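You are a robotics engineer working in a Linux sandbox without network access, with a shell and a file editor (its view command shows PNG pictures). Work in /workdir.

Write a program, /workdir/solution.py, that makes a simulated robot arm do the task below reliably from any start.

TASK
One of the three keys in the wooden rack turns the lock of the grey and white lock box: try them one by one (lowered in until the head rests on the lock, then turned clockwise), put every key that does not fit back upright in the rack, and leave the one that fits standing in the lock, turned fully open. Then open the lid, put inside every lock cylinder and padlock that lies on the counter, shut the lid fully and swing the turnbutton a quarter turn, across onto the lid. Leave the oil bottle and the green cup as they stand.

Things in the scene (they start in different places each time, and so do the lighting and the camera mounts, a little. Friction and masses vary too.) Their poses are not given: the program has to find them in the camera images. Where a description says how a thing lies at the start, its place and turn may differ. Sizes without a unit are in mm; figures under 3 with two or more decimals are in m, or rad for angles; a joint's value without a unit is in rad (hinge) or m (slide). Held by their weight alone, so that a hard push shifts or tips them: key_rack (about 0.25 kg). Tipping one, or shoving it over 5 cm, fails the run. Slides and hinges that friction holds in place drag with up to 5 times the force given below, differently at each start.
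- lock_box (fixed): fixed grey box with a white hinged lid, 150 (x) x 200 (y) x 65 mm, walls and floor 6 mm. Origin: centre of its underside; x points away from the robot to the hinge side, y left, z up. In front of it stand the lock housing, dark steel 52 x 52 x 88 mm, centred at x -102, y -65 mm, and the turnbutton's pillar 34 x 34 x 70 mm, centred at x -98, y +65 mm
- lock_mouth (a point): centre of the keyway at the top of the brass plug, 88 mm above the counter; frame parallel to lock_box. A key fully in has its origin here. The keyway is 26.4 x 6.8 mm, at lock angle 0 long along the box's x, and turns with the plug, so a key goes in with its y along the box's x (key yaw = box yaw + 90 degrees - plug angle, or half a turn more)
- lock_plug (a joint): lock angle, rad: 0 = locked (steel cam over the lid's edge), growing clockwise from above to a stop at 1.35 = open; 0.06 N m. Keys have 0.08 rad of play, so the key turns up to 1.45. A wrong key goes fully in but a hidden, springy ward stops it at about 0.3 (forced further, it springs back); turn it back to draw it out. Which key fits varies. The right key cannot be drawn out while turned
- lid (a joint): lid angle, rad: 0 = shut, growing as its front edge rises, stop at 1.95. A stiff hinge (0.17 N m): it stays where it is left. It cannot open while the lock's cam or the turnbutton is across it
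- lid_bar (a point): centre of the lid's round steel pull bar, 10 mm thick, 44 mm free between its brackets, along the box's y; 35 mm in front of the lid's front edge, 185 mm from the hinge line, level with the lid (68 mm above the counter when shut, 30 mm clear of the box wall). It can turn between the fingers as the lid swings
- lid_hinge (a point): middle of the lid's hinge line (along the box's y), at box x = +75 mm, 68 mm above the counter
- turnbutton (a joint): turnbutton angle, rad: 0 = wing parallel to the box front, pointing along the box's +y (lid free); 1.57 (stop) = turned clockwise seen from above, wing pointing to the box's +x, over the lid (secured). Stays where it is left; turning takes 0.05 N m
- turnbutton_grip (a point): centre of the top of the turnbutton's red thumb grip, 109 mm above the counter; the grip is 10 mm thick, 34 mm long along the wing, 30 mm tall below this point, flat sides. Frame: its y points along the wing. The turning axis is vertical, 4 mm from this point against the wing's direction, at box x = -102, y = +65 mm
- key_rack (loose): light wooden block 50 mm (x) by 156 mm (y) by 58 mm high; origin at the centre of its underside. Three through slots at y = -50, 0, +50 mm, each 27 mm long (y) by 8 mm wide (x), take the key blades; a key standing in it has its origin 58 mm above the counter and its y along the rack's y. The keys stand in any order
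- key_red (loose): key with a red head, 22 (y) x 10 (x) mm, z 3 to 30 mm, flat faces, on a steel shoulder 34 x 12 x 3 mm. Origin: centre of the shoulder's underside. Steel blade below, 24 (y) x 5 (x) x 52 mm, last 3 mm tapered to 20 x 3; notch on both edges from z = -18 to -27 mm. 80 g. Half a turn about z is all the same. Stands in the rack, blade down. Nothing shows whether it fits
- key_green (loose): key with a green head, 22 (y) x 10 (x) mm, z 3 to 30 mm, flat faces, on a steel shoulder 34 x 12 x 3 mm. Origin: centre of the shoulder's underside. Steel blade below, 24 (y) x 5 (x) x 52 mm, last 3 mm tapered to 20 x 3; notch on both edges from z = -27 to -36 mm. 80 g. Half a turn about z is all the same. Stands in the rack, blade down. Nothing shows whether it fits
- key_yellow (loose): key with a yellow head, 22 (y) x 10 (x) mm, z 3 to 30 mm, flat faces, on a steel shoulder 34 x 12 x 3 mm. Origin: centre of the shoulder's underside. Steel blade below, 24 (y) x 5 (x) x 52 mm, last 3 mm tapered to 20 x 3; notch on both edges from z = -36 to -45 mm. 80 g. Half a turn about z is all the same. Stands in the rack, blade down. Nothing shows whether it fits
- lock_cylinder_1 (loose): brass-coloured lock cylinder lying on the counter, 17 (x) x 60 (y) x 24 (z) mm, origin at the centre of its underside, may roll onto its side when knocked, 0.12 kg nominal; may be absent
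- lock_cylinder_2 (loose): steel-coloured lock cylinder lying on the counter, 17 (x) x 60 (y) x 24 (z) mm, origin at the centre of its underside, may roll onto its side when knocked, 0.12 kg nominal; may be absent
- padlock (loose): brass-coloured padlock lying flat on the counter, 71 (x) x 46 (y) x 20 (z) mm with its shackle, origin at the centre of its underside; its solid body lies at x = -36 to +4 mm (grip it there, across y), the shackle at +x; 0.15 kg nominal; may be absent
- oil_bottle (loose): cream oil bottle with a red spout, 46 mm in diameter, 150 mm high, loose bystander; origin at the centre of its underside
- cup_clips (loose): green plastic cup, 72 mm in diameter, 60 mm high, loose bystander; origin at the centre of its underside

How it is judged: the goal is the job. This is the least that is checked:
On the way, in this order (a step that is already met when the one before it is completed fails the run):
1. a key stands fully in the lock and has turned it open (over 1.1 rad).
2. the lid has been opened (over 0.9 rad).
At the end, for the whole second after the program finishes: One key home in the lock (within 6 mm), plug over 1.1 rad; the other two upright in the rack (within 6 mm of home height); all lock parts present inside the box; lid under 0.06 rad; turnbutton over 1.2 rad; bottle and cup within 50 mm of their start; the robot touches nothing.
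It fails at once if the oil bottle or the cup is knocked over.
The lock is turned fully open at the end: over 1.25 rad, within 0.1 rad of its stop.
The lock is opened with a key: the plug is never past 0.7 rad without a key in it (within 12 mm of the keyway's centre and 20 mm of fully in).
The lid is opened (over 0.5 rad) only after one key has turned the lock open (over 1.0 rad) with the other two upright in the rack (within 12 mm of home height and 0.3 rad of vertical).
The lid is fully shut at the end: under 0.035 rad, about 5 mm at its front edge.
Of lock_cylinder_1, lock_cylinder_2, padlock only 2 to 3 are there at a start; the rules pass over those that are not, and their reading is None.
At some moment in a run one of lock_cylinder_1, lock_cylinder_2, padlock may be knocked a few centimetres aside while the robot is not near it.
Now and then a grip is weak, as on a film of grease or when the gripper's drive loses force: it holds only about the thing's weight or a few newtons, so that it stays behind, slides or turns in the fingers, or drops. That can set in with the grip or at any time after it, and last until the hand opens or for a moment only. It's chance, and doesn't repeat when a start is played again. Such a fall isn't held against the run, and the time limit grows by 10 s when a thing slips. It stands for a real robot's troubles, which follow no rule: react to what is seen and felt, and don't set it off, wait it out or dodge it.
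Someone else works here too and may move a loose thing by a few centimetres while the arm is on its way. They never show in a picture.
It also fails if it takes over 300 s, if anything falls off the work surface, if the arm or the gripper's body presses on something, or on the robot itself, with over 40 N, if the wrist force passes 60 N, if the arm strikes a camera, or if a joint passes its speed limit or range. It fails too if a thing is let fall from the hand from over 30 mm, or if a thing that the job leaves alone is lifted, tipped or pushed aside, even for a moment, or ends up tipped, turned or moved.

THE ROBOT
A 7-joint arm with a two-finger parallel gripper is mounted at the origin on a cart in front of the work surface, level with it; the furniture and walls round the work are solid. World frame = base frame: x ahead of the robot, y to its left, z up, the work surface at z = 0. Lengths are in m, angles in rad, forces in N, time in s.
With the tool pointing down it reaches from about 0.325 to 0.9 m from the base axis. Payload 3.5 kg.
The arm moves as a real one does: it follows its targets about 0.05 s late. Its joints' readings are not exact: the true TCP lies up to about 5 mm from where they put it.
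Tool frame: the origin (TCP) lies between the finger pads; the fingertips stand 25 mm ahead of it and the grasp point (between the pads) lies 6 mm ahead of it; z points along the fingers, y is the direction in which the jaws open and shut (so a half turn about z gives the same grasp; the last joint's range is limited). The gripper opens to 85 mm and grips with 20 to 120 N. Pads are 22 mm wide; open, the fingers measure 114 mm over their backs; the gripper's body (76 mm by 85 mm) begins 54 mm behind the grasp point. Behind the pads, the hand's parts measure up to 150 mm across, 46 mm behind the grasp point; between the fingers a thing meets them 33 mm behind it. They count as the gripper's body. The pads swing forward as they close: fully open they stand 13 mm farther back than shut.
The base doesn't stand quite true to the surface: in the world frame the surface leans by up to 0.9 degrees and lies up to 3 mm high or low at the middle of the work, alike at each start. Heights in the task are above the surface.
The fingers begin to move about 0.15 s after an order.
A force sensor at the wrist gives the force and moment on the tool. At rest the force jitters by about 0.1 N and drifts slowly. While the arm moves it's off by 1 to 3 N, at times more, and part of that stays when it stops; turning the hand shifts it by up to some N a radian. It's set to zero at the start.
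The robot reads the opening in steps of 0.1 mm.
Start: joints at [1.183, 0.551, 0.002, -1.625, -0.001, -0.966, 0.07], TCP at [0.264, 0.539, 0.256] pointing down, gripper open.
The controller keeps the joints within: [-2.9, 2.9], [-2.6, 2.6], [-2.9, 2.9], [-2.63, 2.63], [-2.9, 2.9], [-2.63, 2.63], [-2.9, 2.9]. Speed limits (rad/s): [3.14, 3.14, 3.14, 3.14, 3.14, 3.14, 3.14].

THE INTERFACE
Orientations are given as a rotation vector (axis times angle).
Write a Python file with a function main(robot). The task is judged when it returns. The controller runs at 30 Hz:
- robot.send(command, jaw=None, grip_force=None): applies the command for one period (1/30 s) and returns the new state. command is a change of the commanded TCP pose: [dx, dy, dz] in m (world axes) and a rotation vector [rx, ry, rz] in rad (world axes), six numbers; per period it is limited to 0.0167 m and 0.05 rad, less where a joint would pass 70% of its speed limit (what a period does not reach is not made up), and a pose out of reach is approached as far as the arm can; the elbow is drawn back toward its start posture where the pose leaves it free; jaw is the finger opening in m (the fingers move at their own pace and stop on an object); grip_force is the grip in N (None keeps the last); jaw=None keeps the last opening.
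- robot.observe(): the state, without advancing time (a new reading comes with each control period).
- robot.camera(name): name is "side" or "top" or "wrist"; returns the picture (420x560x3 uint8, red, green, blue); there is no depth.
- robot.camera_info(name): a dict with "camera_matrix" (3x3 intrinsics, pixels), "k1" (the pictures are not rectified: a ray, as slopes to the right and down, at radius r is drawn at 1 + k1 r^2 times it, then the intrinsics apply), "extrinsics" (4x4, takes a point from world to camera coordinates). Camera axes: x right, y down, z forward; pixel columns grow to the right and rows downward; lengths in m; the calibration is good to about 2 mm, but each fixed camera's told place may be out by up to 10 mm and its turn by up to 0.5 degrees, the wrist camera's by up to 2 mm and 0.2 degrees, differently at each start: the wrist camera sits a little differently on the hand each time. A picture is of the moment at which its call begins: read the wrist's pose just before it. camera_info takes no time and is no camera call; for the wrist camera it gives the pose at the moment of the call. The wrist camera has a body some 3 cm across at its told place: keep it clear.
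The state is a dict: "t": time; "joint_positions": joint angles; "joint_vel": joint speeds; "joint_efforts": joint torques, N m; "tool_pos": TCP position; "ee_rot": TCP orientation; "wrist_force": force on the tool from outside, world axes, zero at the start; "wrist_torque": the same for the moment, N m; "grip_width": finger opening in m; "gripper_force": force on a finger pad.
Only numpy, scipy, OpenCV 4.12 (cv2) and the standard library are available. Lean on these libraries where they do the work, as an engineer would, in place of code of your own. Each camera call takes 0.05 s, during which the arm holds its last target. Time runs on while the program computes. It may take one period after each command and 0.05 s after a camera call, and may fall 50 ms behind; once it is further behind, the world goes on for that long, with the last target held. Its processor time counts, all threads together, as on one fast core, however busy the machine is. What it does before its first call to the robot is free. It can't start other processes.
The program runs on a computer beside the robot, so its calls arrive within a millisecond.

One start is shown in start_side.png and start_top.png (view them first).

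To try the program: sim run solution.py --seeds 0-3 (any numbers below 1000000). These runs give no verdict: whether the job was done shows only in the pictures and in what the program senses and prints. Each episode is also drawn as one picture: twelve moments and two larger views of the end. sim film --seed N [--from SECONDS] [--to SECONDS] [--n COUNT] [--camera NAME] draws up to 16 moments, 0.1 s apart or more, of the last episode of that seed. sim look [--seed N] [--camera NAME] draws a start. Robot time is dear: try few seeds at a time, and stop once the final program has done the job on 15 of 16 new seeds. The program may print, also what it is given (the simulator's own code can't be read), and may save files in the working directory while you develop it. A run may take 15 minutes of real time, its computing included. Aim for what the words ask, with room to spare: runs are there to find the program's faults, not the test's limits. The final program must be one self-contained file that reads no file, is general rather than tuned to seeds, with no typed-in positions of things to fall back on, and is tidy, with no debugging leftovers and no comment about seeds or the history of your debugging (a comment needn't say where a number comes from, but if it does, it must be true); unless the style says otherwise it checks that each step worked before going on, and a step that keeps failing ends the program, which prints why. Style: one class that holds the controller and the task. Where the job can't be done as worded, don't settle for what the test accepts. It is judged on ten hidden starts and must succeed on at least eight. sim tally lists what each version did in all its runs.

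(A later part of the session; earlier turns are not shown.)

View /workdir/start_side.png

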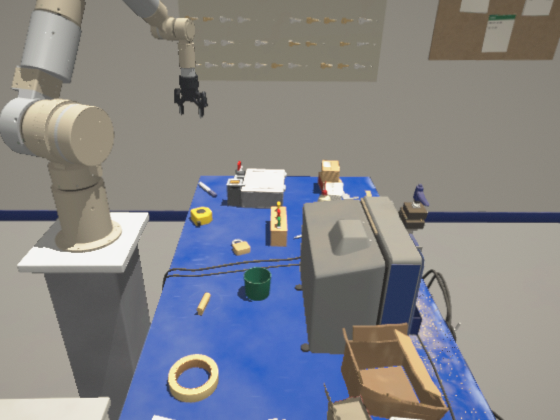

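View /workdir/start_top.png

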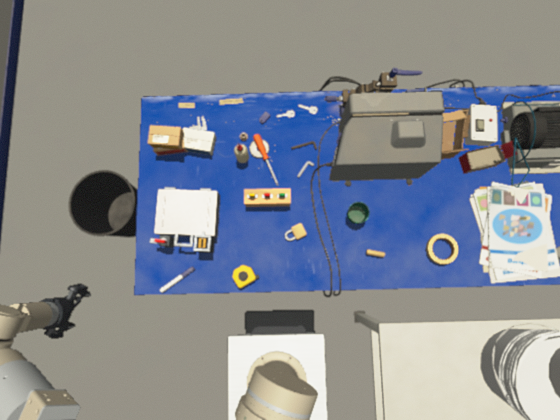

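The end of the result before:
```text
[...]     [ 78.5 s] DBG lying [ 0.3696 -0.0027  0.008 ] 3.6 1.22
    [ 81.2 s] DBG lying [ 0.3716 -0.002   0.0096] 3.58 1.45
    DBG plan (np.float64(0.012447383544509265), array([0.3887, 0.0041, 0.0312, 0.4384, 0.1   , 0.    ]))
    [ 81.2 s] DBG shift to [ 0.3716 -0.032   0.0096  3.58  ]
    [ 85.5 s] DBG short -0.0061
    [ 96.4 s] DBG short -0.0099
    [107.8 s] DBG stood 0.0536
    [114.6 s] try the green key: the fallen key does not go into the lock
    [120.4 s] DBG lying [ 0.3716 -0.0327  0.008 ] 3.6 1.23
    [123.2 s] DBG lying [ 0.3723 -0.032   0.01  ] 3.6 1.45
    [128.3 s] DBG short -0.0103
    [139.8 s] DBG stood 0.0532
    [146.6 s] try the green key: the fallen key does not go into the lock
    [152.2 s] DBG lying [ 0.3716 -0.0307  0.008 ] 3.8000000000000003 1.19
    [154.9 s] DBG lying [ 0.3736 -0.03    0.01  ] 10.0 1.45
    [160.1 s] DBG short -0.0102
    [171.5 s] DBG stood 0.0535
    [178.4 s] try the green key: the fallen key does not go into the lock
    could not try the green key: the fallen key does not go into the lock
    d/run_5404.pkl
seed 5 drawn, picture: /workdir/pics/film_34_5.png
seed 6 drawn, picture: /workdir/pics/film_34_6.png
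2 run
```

```bash
cd /workdir; sim film --seed 6 --from 53.5 --to 66 --n 8 --camera wrist; python3 - <<'E'
exec(open('head.py').read())
import pickle
np.set_printoptions(precision=3,suppress=True,linewidth=200)
for r,a,b in(('5404',43,66),('5540',40,84)):
  L,S=pickle.load(open(f'd/run_{r}.pkl','rb'))
  for s in [s for s in L if a<s['t']<b][::22]: print('%.1f'%s['t'],s['goal'],s['tool_pos']-s['goal'][:3],(hand_rotation(s['goal'])*Rotation.from_rotvec(s['ee_rot']).inv()).as_rotvec(),s['joint_positions'].round(2),np.abs(s['joint_vel']).max().round(1),round(s['grip_width'],4))
E
```

View /workdir/pics/part_2_6.png

```text
picture: /workdir/pics/part_2_6.png
43.0 [0.443 0.102 0.029 1.138 0.2   0.   ] [-0.001 -0.    -0.001] [ 0.001 -0.     0.001] [ 0.18  0.79  0.07 -2.01  0.15 -0.51 -1.04] 0.0 0.036
43.8 [0.443 0.102 0.03  1.138 0.2   0.   ] [-0. -0.  0.] [0.001 0.002 0.   ] [ 0.19  0.79  0.06 -2.    0.16 -0.51 -1.05] 0.0 0.0194
44.5 [0.443 0.102 0.129 1.138 0.2   0.   ] [ 0.     0.    -0.001] [-0.001  0.007  0.002] [ 0.21  0.61  0.03 -1.98  0.16 -0.71 -1.03] 0.2 0.0194
45.2 [0.399 0.016 0.13  0.463 0.2   0.   ] [ 0.002  0.005 -0.001] [ 0.002 -0.002 -0.045] [ 0.08  0.57 -0.09 -2.1   0.39 -0.61 -0.85] 0.4 0.0194
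46.0 [ 0.391 -0.     0.048  0.338  0.2    0.   ] [-0.     0.     0.005] [ 0.001 -0.002  0.   ] [-0.05  0.7  -0.01 -2.17  0.51 -0.4  -0.88] 0.4 0.0194
46.7 [ 0.391 -0.     0.042  0.338  0.2    0.   ] [-0. -0. -0.] [0.002 0.001 0.   ] [-0.08  0.72  0.03 -2.18  0.49 -0.35 -0.87] 0.0 0.0194
47.4 [ 0.391 -0.     0.037  0.338  0.2    0.   ] [ 0.    -0.     0.001] [0.002 0.001 0.   ] [-0.09  0.73  0.04 -2.19  0.48 -0.34 -0.85] 0.1 0.0194
48.2 [ 0.391 -0.     0.031  0.338  0.2    0.   ] [-0.    -0.    -0.001] [0.002 0.    0.001] [-0.1   0.74  0.06 -2.19  0.47 -0.32 -0.84] 0.0 0.0194
48.9 [ 0.391 -0.     0.07   0.338  0.2    0.   ] [-0.002  0.    -0.012] [ 0.    -0.005  0.002] [-0.09  0.68  0.04 -2.19  0.44 -0.38 -0.8 ] 0.5 0.04
49.6 [ 0.398  0.003  0.15   0.338  0.154 -0.183] [-0.004 -0.002  0.   ] [-0.025  0.038  0.012] [ 0.09  0.55 -0.1  -2.06  0.24 -0.74 -0.54] 1.0 0.04
50.4 [ 0.424  0.015  0.147  0.338  0.    -0.8  ] [-0.002  0.001 -0.003] [ 0.002 -0.007 -0.002] [ 0.26  0.91 -0.08 -1.61 -0.05 -1.42 -0.13] 0.0 0.04
51.1 [ 0.424  0.015  0.052  0.338  0.    -0.8  ] [ 0. -0.  0.] [ 0.002  0.002 -0.001] [ 0.23  1.04 -0.04 -1.61 -0.07 -1.28 -0.09] 0.1 0.04
51.8 [ 0.424  0.015  0.052  0.338  0.    -0.8  ] [0. 0. 0.] [ 0.001  0.002 -0.001] [ 0.22  1.04 -0.02 -1.62 -0.09 -1.28 -0.08] 0.0 0.04
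52.6 [ 0.413  0.012  0.041  0.338  0.    -0.8  ] [0.001 0.    0.001] [ 0.001  0.001 -0.001] [ 0.21  1.04 -0.01 -1.65 -0.1  -1.25 -0.07] 0.1 0.04
53.3 [ 0.4    0.007  0.028  0.338  0.    -0.8  ] [0.001 0.    0.001] [ 0.001  0.001 -0.001] [ 0.2   1.05 -0.01 -1.69 -0.1  -1.2  -0.06] 0.0 0.04
54.0 [ 0.395  0.005  0.022  0.338  0.    -0.8  ] [-0. -0. -0.] [ 0.002  0.    -0.002] [ 0.2   1.06 -0.   -1.7  -0.11 -1.17 -0.06] 0.0 0.04
54.8 [ 0.4    0.007  0.024  0.338  0.    -0.8  ] [0. 0. 0.] [ 0.001  0.002 -0.001] [ 0.2   1.06  0.   -1.69 -0.11 -1.19 -0.05] 0.0 0.04
55.5 [ 0.4    0.007  0.027  0.338  0.    -0.8  ] [-0.    -0.    -0.003] [ 0.002 -0.    -0.001] [ 0.19  1.06  0.01 -1.69 -0.11 -1.19 -0.05] 0.0 0.02
56.2 [ 0.4    0.007  0.199  0.338  0.    -0.8  ] [-0.    -0.    -0.002] [ 0.001  0.006 -0.001] [ 0.21  0.78 -0.02 -1.7  -0.1  -1.45 -0.09] 0.2 0.02
57.0 [ 0.408  0.04   0.202  0.598  0.    -0.47 ] [-0.002 -0.003 -0.   ] [ 0.022 -0.034  0.029] [ 0.31  0.6  -0.02 -1.87 -0.14 -1.16 -0.19] 0.9 0.02
57.7 [0.424 0.111 0.202 1.165 0.    0.25 ] [-0.004 -0.005  0.002] [ 0.045 -0.018  0.032] [ 0.06  0.3   0.21 -2.23  0.19 -0.49 -1.04] 2.2 0.02
58.4 [0.434 0.155 0.202 1.517 0.    0.697] [-0.002 -0.004 -0.   ] [ 0.028 -0.008  0.02 ] [-0.45  0.42  0.54 -2.21  0.8  -0.65 -2.12] 0.3 0.02
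59.2 [0.434 0.155 0.179 1.52  0.    0.701] [-0.001 -0.002  0.   ] [ 0.019 -0.006  0.014] [-0.39  0.49  0.45 -2.19  0.86 -0.65 -2.23] 0.1 0.02
59.9 [0.434 0.155 0.176 1.52  0.    0.701] [-0.     0.     0.001] [ 0.018 -0.006  0.014] [-0.34  0.5   0.37 -2.17  0.89 -0.67 -2.27] 0.1 0.02
60.6 [0.434 0.155 0.17  1.52  0.    0.701] [-0.     0.    -0.001] [ 0.018 -0.007  0.014] [-0.3   0.53  0.32 -2.15  0.92 -0.68 -2.31] 0.1 0.02
61.4 [0.434 0.155 0.169 1.52  0.    0.701] [-0.  0. -0.] [ 0.017 -0.007  0.014] [-0.27  0.53  0.27 -2.14  0.94 -0.7  -2.33] 0.1 0.02
62.1 [0.433 0.156 0.169 1.52  0.    0.701] [0.001 0.    0.   ] [ 0.019 -0.005  0.014] [-0.24  0.54  0.24 -2.13  0.95 -0.71 -2.35] 0.0 0.02
62.8 [0.436 0.157 0.17  1.52  0.    0.701] [ 0.    -0.001 -0.   ] [ 0.019 -0.006  0.013] [-0.22  0.54  0.22 -2.12  0.95 -0.72 -2.35] 0.0 0.02
63.6 [0.436 0.153 0.169 1.52  0.    0.701] [-0.001 -0.     0.   ] [ 0.016 -0.008  0.015] [-0.22  0.55  0.2  -2.12  0.96 -0.74 -2.36] 0.1 0.02
64.3 [0.431 0.153 0.17  1.52  0.    0.701] [-0.001  0.001 -0.   ] [ 0.018 -0.007  0.015] [-0.21  0.54  0.18 -2.13  0.97 -0.74 -2.38] 0.0 0.02
65.0 [0.432 0.159 0.17  1.52  0.    0.701] [ 0.001  0.    -0.   ] [ 0.018 -0.006  0.013] [-0.19  0.55  0.18 -2.12  0.98 -0.74 -2.37] 0.1 0.02
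65.8 [0.437 0.155 0.169 1.52  0.    0.701] [ 0.002 -0.002 -0.002] [ 0.021 -0.006  0.014] [-0.19  0.56  0.16 -2.1   0.97 -0.75 -2.37] 0.0 0.02
40.0 [0.46  0.15  0.027 0.898 0.2   0.   ] [-0. -0. -0.] [0.001 0.002 0.   ] [ 0.22  0.8   0.1  -1.97  0.19 -0.5  -0.77] 0.0 0.036
40.8 [0.46  0.15  0.029 0.898 0.2   0.   ] [-0. -0.  0.] [0.001 0.002 0.   ] [ 0.23  0.79  0.09 -1.96  0.2  -0.51 -0.78] 0.0 0.0215
41.5 [0.46  0.15  0.065 0.898 0.2   0.   ] [-0.002 -0.    -0.011] [ 0.002 -0.003  0.001] [ 0.23  0.75  0.08 -1.96  0.2  -0.56 -0.78] 0.4 0.0194
42.2 [0.45  0.155 0.13  1.035 0.2   0.   ] [ 0.002 -0.002 -0.001] [ 0.002 -0.001  0.033] [ 0.26  0.61  0.08 -1.95  0.17 -0.72 -0.81] 0.4 0.0194
43.0 [0.388 0.189 0.13  1.874 0.2   0.   ] [ 0.004 -0.003 -0.001] [ 0.001 -0.001  0.058] [ 0.38  0.57  0.17 -2.07 -0.06 -0.71 -1.24] 0.6 0.0194
43.7 [0.345 0.213 0.13  2.467 0.2   0.   ] [-0.  0. -0.] [-0.001 -0.     0.006] [ 0.55  0.53  0.18 -2.18 -0.21 -0.65 -1.56] 0.2 0.0194
44.4 [0.345 0.213 0.042 2.468 0.2   0.   ] [-0.001 -0.001 -0.002] [ 0.002 -0.004  0.   ] [ 0.64  0.74  0.07 -2.17 -0.2  -0.43 -1.59] 0.1 0.0194
45.2 [0.345 0.213 0.042 2.468 0.2   0.   ] [-0. -0. -0.] [-0.002  0.001  0.   ] [ 0.67  0.75  0.03 -2.16 -0.14 -0.44 -1.65] 0.1 0.0194
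45.9 [0.345 0.213 0.033 2.468 0.2   0.   ] [-0.    -0.     0.001] [-0.001  0.     0.   ] [ 0.69  0.77 -0.01 -2.14 -0.09 -0.42 -1.7 ] 0.1 0.0194
46.6 [0.345 0.213 0.029 2.468 0.2   0.   ] [-0.  0. -0.] [-0.002  0.002  0.   ] [ 0.71  0.79 -0.03 -2.13 -0.05 -0.42 -1.74] 0.0 0.0255
47.4 [0.345 0.213 0.133 2.468 0.2   0.   ] [-0.    -0.001 -0.008] [-0.003  0.003  0.001] [ 0.73  0.6  -0.06 -2.1  -0.02 -0.64 -1.77] 0.5 0.04
48.1 [0.343 0.214 0.15  2.276 0.188 0.049] [-0.    -0.001 -0.001] [ 0.006  0.003 -0.028] [ 0.69  0.55 -0.07 -2.06  0.09 -0.72 -1.74] 0.4 0.04
48.8 [0.336 0.218 0.15  1.604 0.145 0.22 ] [ 0.001 -0.001 -0.   ] [ 0.014 -0.001 -0.049] [ 0.51  0.51 -0.06 -2.12  0.48 -0.63 -1.59] 0.7 0.04
49.6 [0.327 0.224 0.15  0.71  0.088 0.448] [ 0.002 -0.     0.001] [ 0.014 -0.023 -0.133] [ 0.23  0.39  0.13 -2.41  1.52 -0.23 -1.96] 2.2 0.04
50.3 [ 0.319  0.229  0.15  -0.126  0.035  0.661] [-0.  0. -0.] [ 0.008 -0.074 -0.242] [ 1.17  0.68 -0.72 -2.48  2.81 -0.44 -2.22] 1.5 0.04
51.0 [ 0.314  0.232  0.15  -0.628  0.003  0.789] [-0.     0.002 -0.001] [-0.007 -0.084 -0.211] [ 1.59  0.89 -0.86 -2.2   2.72  0.18 -1.33] 0.7 0.04
51.8 [ 0.314  0.232  0.071 -0.673  0.     0.8  ] [-0.001  0.002  0.007] [-0.008 -0.085 -0.191] [ 1.51  1.02 -0.67 -2.13  2.3   0.23 -0.74] 1.0 0.04
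52.5 [ 0.314  0.232  0.049 -0.673  0.     0.8  ] [-0. -0. -0.] [-0.007 -0.086 -0.192] [ 1.45  1.04 -0.51 -2.12  1.98  0.31 -0.37] 0.3 0.04
53.2 [ 0.314  0.232  0.049 -0.673  0.     0.8  ] [-0. -0.  0.] [-0.004 -0.085 -0.192] [ 1.38  0.99 -0.39 -2.14  1.87  0.42 -0.27] 0.1 0.04
54.0 [ 0.324  0.224  0.035 -0.673  0.     0.8  ] [-0.001 -0.     0.001] [-0.003 -0.084 -0.192] [ 1.34  1.02 -0.36 -2.14  1.76  0.43 -0.17] 0.2 0.04
54.7 [ 0.334  0.216  0.023 -0.673  0.     0.8  ] [-0.001  0.     0.001] [-0.004 -0.085 -0.193] [ 1.33  1.06 -0.37 -2.14  1.67  0.41 -0.07] 0.1 0.04
55.4 [ 0.337  0.213  0.019 -0.673  0.     0.8  ] [ 0.    -0.001 -0.   ] [-0.003 -0.085 -0.193] [ 1.33  1.08 -0.38 -2.13  1.64  0.39 -0.04] 0.0 0.04
56.2 [ 0.333  0.217  0.021 -0.673  0.     0.8  ] [-0. -0.  0.] [-0.004 -0.084 -0.193] [ 1.34  1.07 -0.38 -2.13  1.67  0.4  -0.06] 0.0 0.0292
56.9 [ 0.333  0.217  0.038 -0.673  0.     0.8  ] [-0.002 -0.001 -0.011] [ 0.003 -0.092 -0.197] [ 1.33  1.05 -0.37 -2.14  1.69  0.41 -0.11] 0.7 0.0209
57.6 [ 0.333  0.217  0.2   -0.674  0.     0.799] [-0.    -0.002  0.004] [-0.011 -0.079 -0.19 ] [ 1.17  0.51 -0.25 -2.19  2.06  0.7  -0.78] 0.1 0.0209
58.4 [ 0.368  0.213  0.2   -0.98   0.     0.334] [-0.004 -0.002 -0.   ] [-0.036  0.015 -0.226] [ 0.54  0.36  0.02 -2.16  2.56  0.58 -1.34] 1.6 0.0209
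59.1 [ 0.424  0.208  0.2   -1.478  0.    -0.424] [-0.01  -0.002 -0.002] [ 0.037  0.175 -0.198] [-0.79  0.5   1.2  -2.38  2.85  0.41 -1.32] 0.9 0.0209
59.8 [ 0.445  0.206  0.189 -1.66   0.    -0.701] [-0.008 -0.001  0.002] [ 0.035  0.212 -0.115] [-1.    0.79  1.39 -2.43  2.52  0.23 -0.91] 0.6 0.0209
60.6 [ 0.445  0.206  0.177 -1.66   0.    -0.701] [-0.002  0.001  0.   ] [ 0.033  0.216 -0.116] [-0.99  0.85  1.42 -2.4   2.32  0.28 -0.72] 0.1 0.0209
61.3 [ 0.445  0.206  0.174 -1.66   0.    -0.701] [ 0.    -0.     0.001] [ 0.034  0.217 -0.117] [-1.    0.87  1.45 -2.4   2.27  0.31 -0.67] 0.1 0.0209
62.0 [ 0.445  0.206  0.159 -1.66   0.    -0.701] [0.    0.    0.001] [ 0.033  0.217 -0.117] [-0.97  0.89  1.4  -2.39  2.21  0.29 -0.64] 0.1 0.0209
62.8 [ 0.445  0.206  0.144 -1.66   0.    -0.701] [0.    0.    0.001] [ 0.033  0.217 -0.117] [-0.94  0.9   1.34 -2.39  2.15  0.27 -0.61] 0.1 0.0209
63.5 [ 0.445  0.206  0.136 -1.66   0.    -0.701] [ 0. -0.  0.] [ 0.034  0.216 -0.116] [-0.92  0.91  1.31 -2.38  2.12  0.25 -0.6 ] 0.0 0.0209
64.2 [ 0.446  0.205  0.136 -1.66   0.    -0.701] [-0.  0. -0.] [ 0.033  0.216 -0.116] [-0.92  0.91  1.31 -2.38  2.12  0.25 -0.6 ] 0.0 0.0209
65.0 [ 0.444  0.205  0.136 -1.66   0.    -0.701] [0.001 0.    0.   ] [ 0.034  0.218 -0.116] [-0.92  0.91  1.31 -2.39  2.11  0.25 -0.59] 0.0 0.0209
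65.7 [ 0.444  0.208  0.136 -1.66   0.    -0.701] [ 0.002 -0.002 -0.001] [ 0.038  0.216 -0.114] [-0.92  0.91  1.3  -2.38  2.11  0.25 -0.59] 0.0 0.0209
66.4 [ 0.446  0.203  0.131 -1.66   0.    -0.701] [ 0.     0.    -0.001] [ 0.033  0.217 -0.117] [-0.92  0.92  1.29 -2.38  2.1   0.25 -0.6 ] 0.1 0.0209
67.2 [ 0.445  0.203  0.13  -1.66   0.    -0.701] [0.001 0.001 0.001] [ 0.032  0.218 -0.116] [-0.92  0.92  1.29 -2.38  2.1   0.24 -0.6 ] 0.0 0.0209
67.9 [ 0.445  0.204  0.131 -1.66   0.    -0.701] [ 0.001 -0.001 -0.   ] [ 0.035  0.216 -0.115] [-0.92  0.92  1.29 -2.38  2.1   0.25 -0.6 ] 0.0 0.0209
68.6 [ 0.448  0.204  0.13  -1.66   0.    -0.701] [-0.001 -0.001 -0.   ] [ 0.034  0.213 -0.117] [-0.92  0.93  1.29 -2.38  2.11  0.25 -0.6 ] 0.0 0.0209
69.4 [ 0.447  0.201  0.129 -1.66   0.    -0.701] [-0.002  0.     0.   ] [ 0.031  0.215 -0.117] [-0.93  0.93  1.3  -2.38  2.1   0.25 -0.61] 0.1 0.0209
70.1 [ 0.449  0.203  0.129 -1.66   0.    -0.701] [-0.002 -0.001 -0.   ] [ 0.036  0.213 -0.118] [-0.92  0.93  1.29 -2.38  2.11  0.26 -0.61] 0.0 0.0209
70.8 [ 0.449  0.202  0.129 -1.66   0.    -0.701] [-0.002  0.    -0.   ] [ 0.034  0.215 -0.118] [-0.92  0.93  1.29 -2.37  2.11  0.25 -0.61] 0.0 0.0209
71.6 [ 0.448  0.202  0.128 -1.66   0.    -0.701] [0.001 0.    0.   ] [ 0.035  0.217 -0.116] [-0.92  0.93  1.29 -2.38  2.1   0.25 -0.6 ] 0.0 0.0209
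72.3 [ 0.448  0.205  0.129 -1.66   0.    -0.701] [ 0.002 -0.002 -0.001] [ 0.038  0.216 -0.115] [-0.91  0.93  1.28 -2.37  2.1   0.25 -0.6 ] 0.0 0.0209
73.0 [ 0.452  0.204  0.128 -1.66   0.    -0.701] [-0.001 -0.001 -0.   ] [ 0.033  0.213 -0.116] [-0.92  0.94  1.29 -2.37  2.11  0.26 -0.61] 0.0 0.0209
73.8 [ 0.45   0.199  0.128 -1.66   0.    -0.701] [-0.002  0.001  0.001] [ 0.03   0.215 -0.116] [-0.93  0.94  1.29 -2.38  2.1   0.26 -0.62] 0.1 0.0204
74.5 [ 0.444  0.202  0.128 -1.66   0.    -0.701] [ 0.001  0.    -0.   ] [ 0.038  0.218 -0.117] [-0.91  0.92  1.28 -2.38  2.09  0.24 -0.6 ] 0.1 0.0203
75.2 [ 0.449  0.203  0.131 -1.66   0.    -0.701] [-0.001 -0.001 -0.001] [ 0.037  0.214 -0.119] [-0.92  0.93  1.3  -2.38  2.11  0.26 -0.61] 0.0 0.0203
76.0 [ 0.447  0.179  0.169 -1.66   0.    -0.701] [ 0.001  0.003 -0.003] [ 0.03   0.217 -0.115] [-1.05  0.93  1.46 -2.39  2.26  0.36 -0.71] 0.4 0.0343
76.7 [ 0.447  0.179  0.22  -1.616  0.    -0.681] [-0.001 -0.002 -0.001] [ 0.022  0.215 -0.105] [-1.15  0.88  1.65 -2.38  2.44  0.49 -0.8 ] 0.4 0.0343
77.4 [ 0.447  0.199  0.217 -0.953  0.    -0.385] [-0.001 -0.     0.   ] [-0.11   0.136 -0.124] [-0.91  0.9   1.63 -2.13  2.52  0.99 -1.35] 0.9 0.0343
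78.2 [ 0.447  0.221  0.213 -0.205  0.    -0.052] [-0.001  0.001  0.001] [-0.105  0.021 -0.195] [-0.68  0.74  1.54 -2.09  2.41  1.09 -1.93] 0.6 0.0343
78.9 [ 0.427  0.227  0.194 -0.089  0.     0.   ] [-0.002  0.    -0.   ] [-0.089  0.02  -0.234] [-0.6   0.61  1.37 -2.18  2.43  0.89 -2.09] 0.2 0.0343
79.7 [ 0.427  0.226  0.2   -0.087  0.     0.   ] [-0.  0.  0.] [-0.09   0.022 -0.229] [-0.56  0.53  1.26 -2.17  2.52  0.82 -2.21] 0.1 0.0343
80.4 [0.474 0.148 0.201 0.503 0.    0.   ] [-0.005  0.007  0.001] [-0.079 -0.029 -0.17 ] [-0.74  0.65  1.36 -2.09  2.47  0.99 -2.84] 1.1 0.0343
81.1 [0.543 0.035 0.203 1.359 0.    0.   ] [-0.051  0.074  0.01 ] [-0.048 -0.074  0.141] [-0.59  1.77  2.58 -1.93  1.91  2.54 -2.9 ] 2.0 0.0343
81.9 [0.556 0.014 0.204 1.521 0.    0.   ] [-0.095  0.077  0.027] [-0.03  -0.066  0.124] [-0.56  1.78  2.68 -1.99  2.07  2.62 -2.9 ] 0.1 0.0343
82.6 [0.556 0.014 0.204 1.521 0.    0.   ] [-0.098  0.066  0.019] [-0.029 -0.065  0.132] [-0.58  1.8   2.68 -2.02  2.08  2.62 -2.9 ] 0.1 0.0343
83.3 [0.556 0.014 0.204 1.521 0.    0.   ] [-0.099  0.064  0.018] [-0.029 -0.065  0.134] [-0.59  1.8   2.68 -2.02  2.08  2.62 -2.9 ] 0.1 0.0343
```

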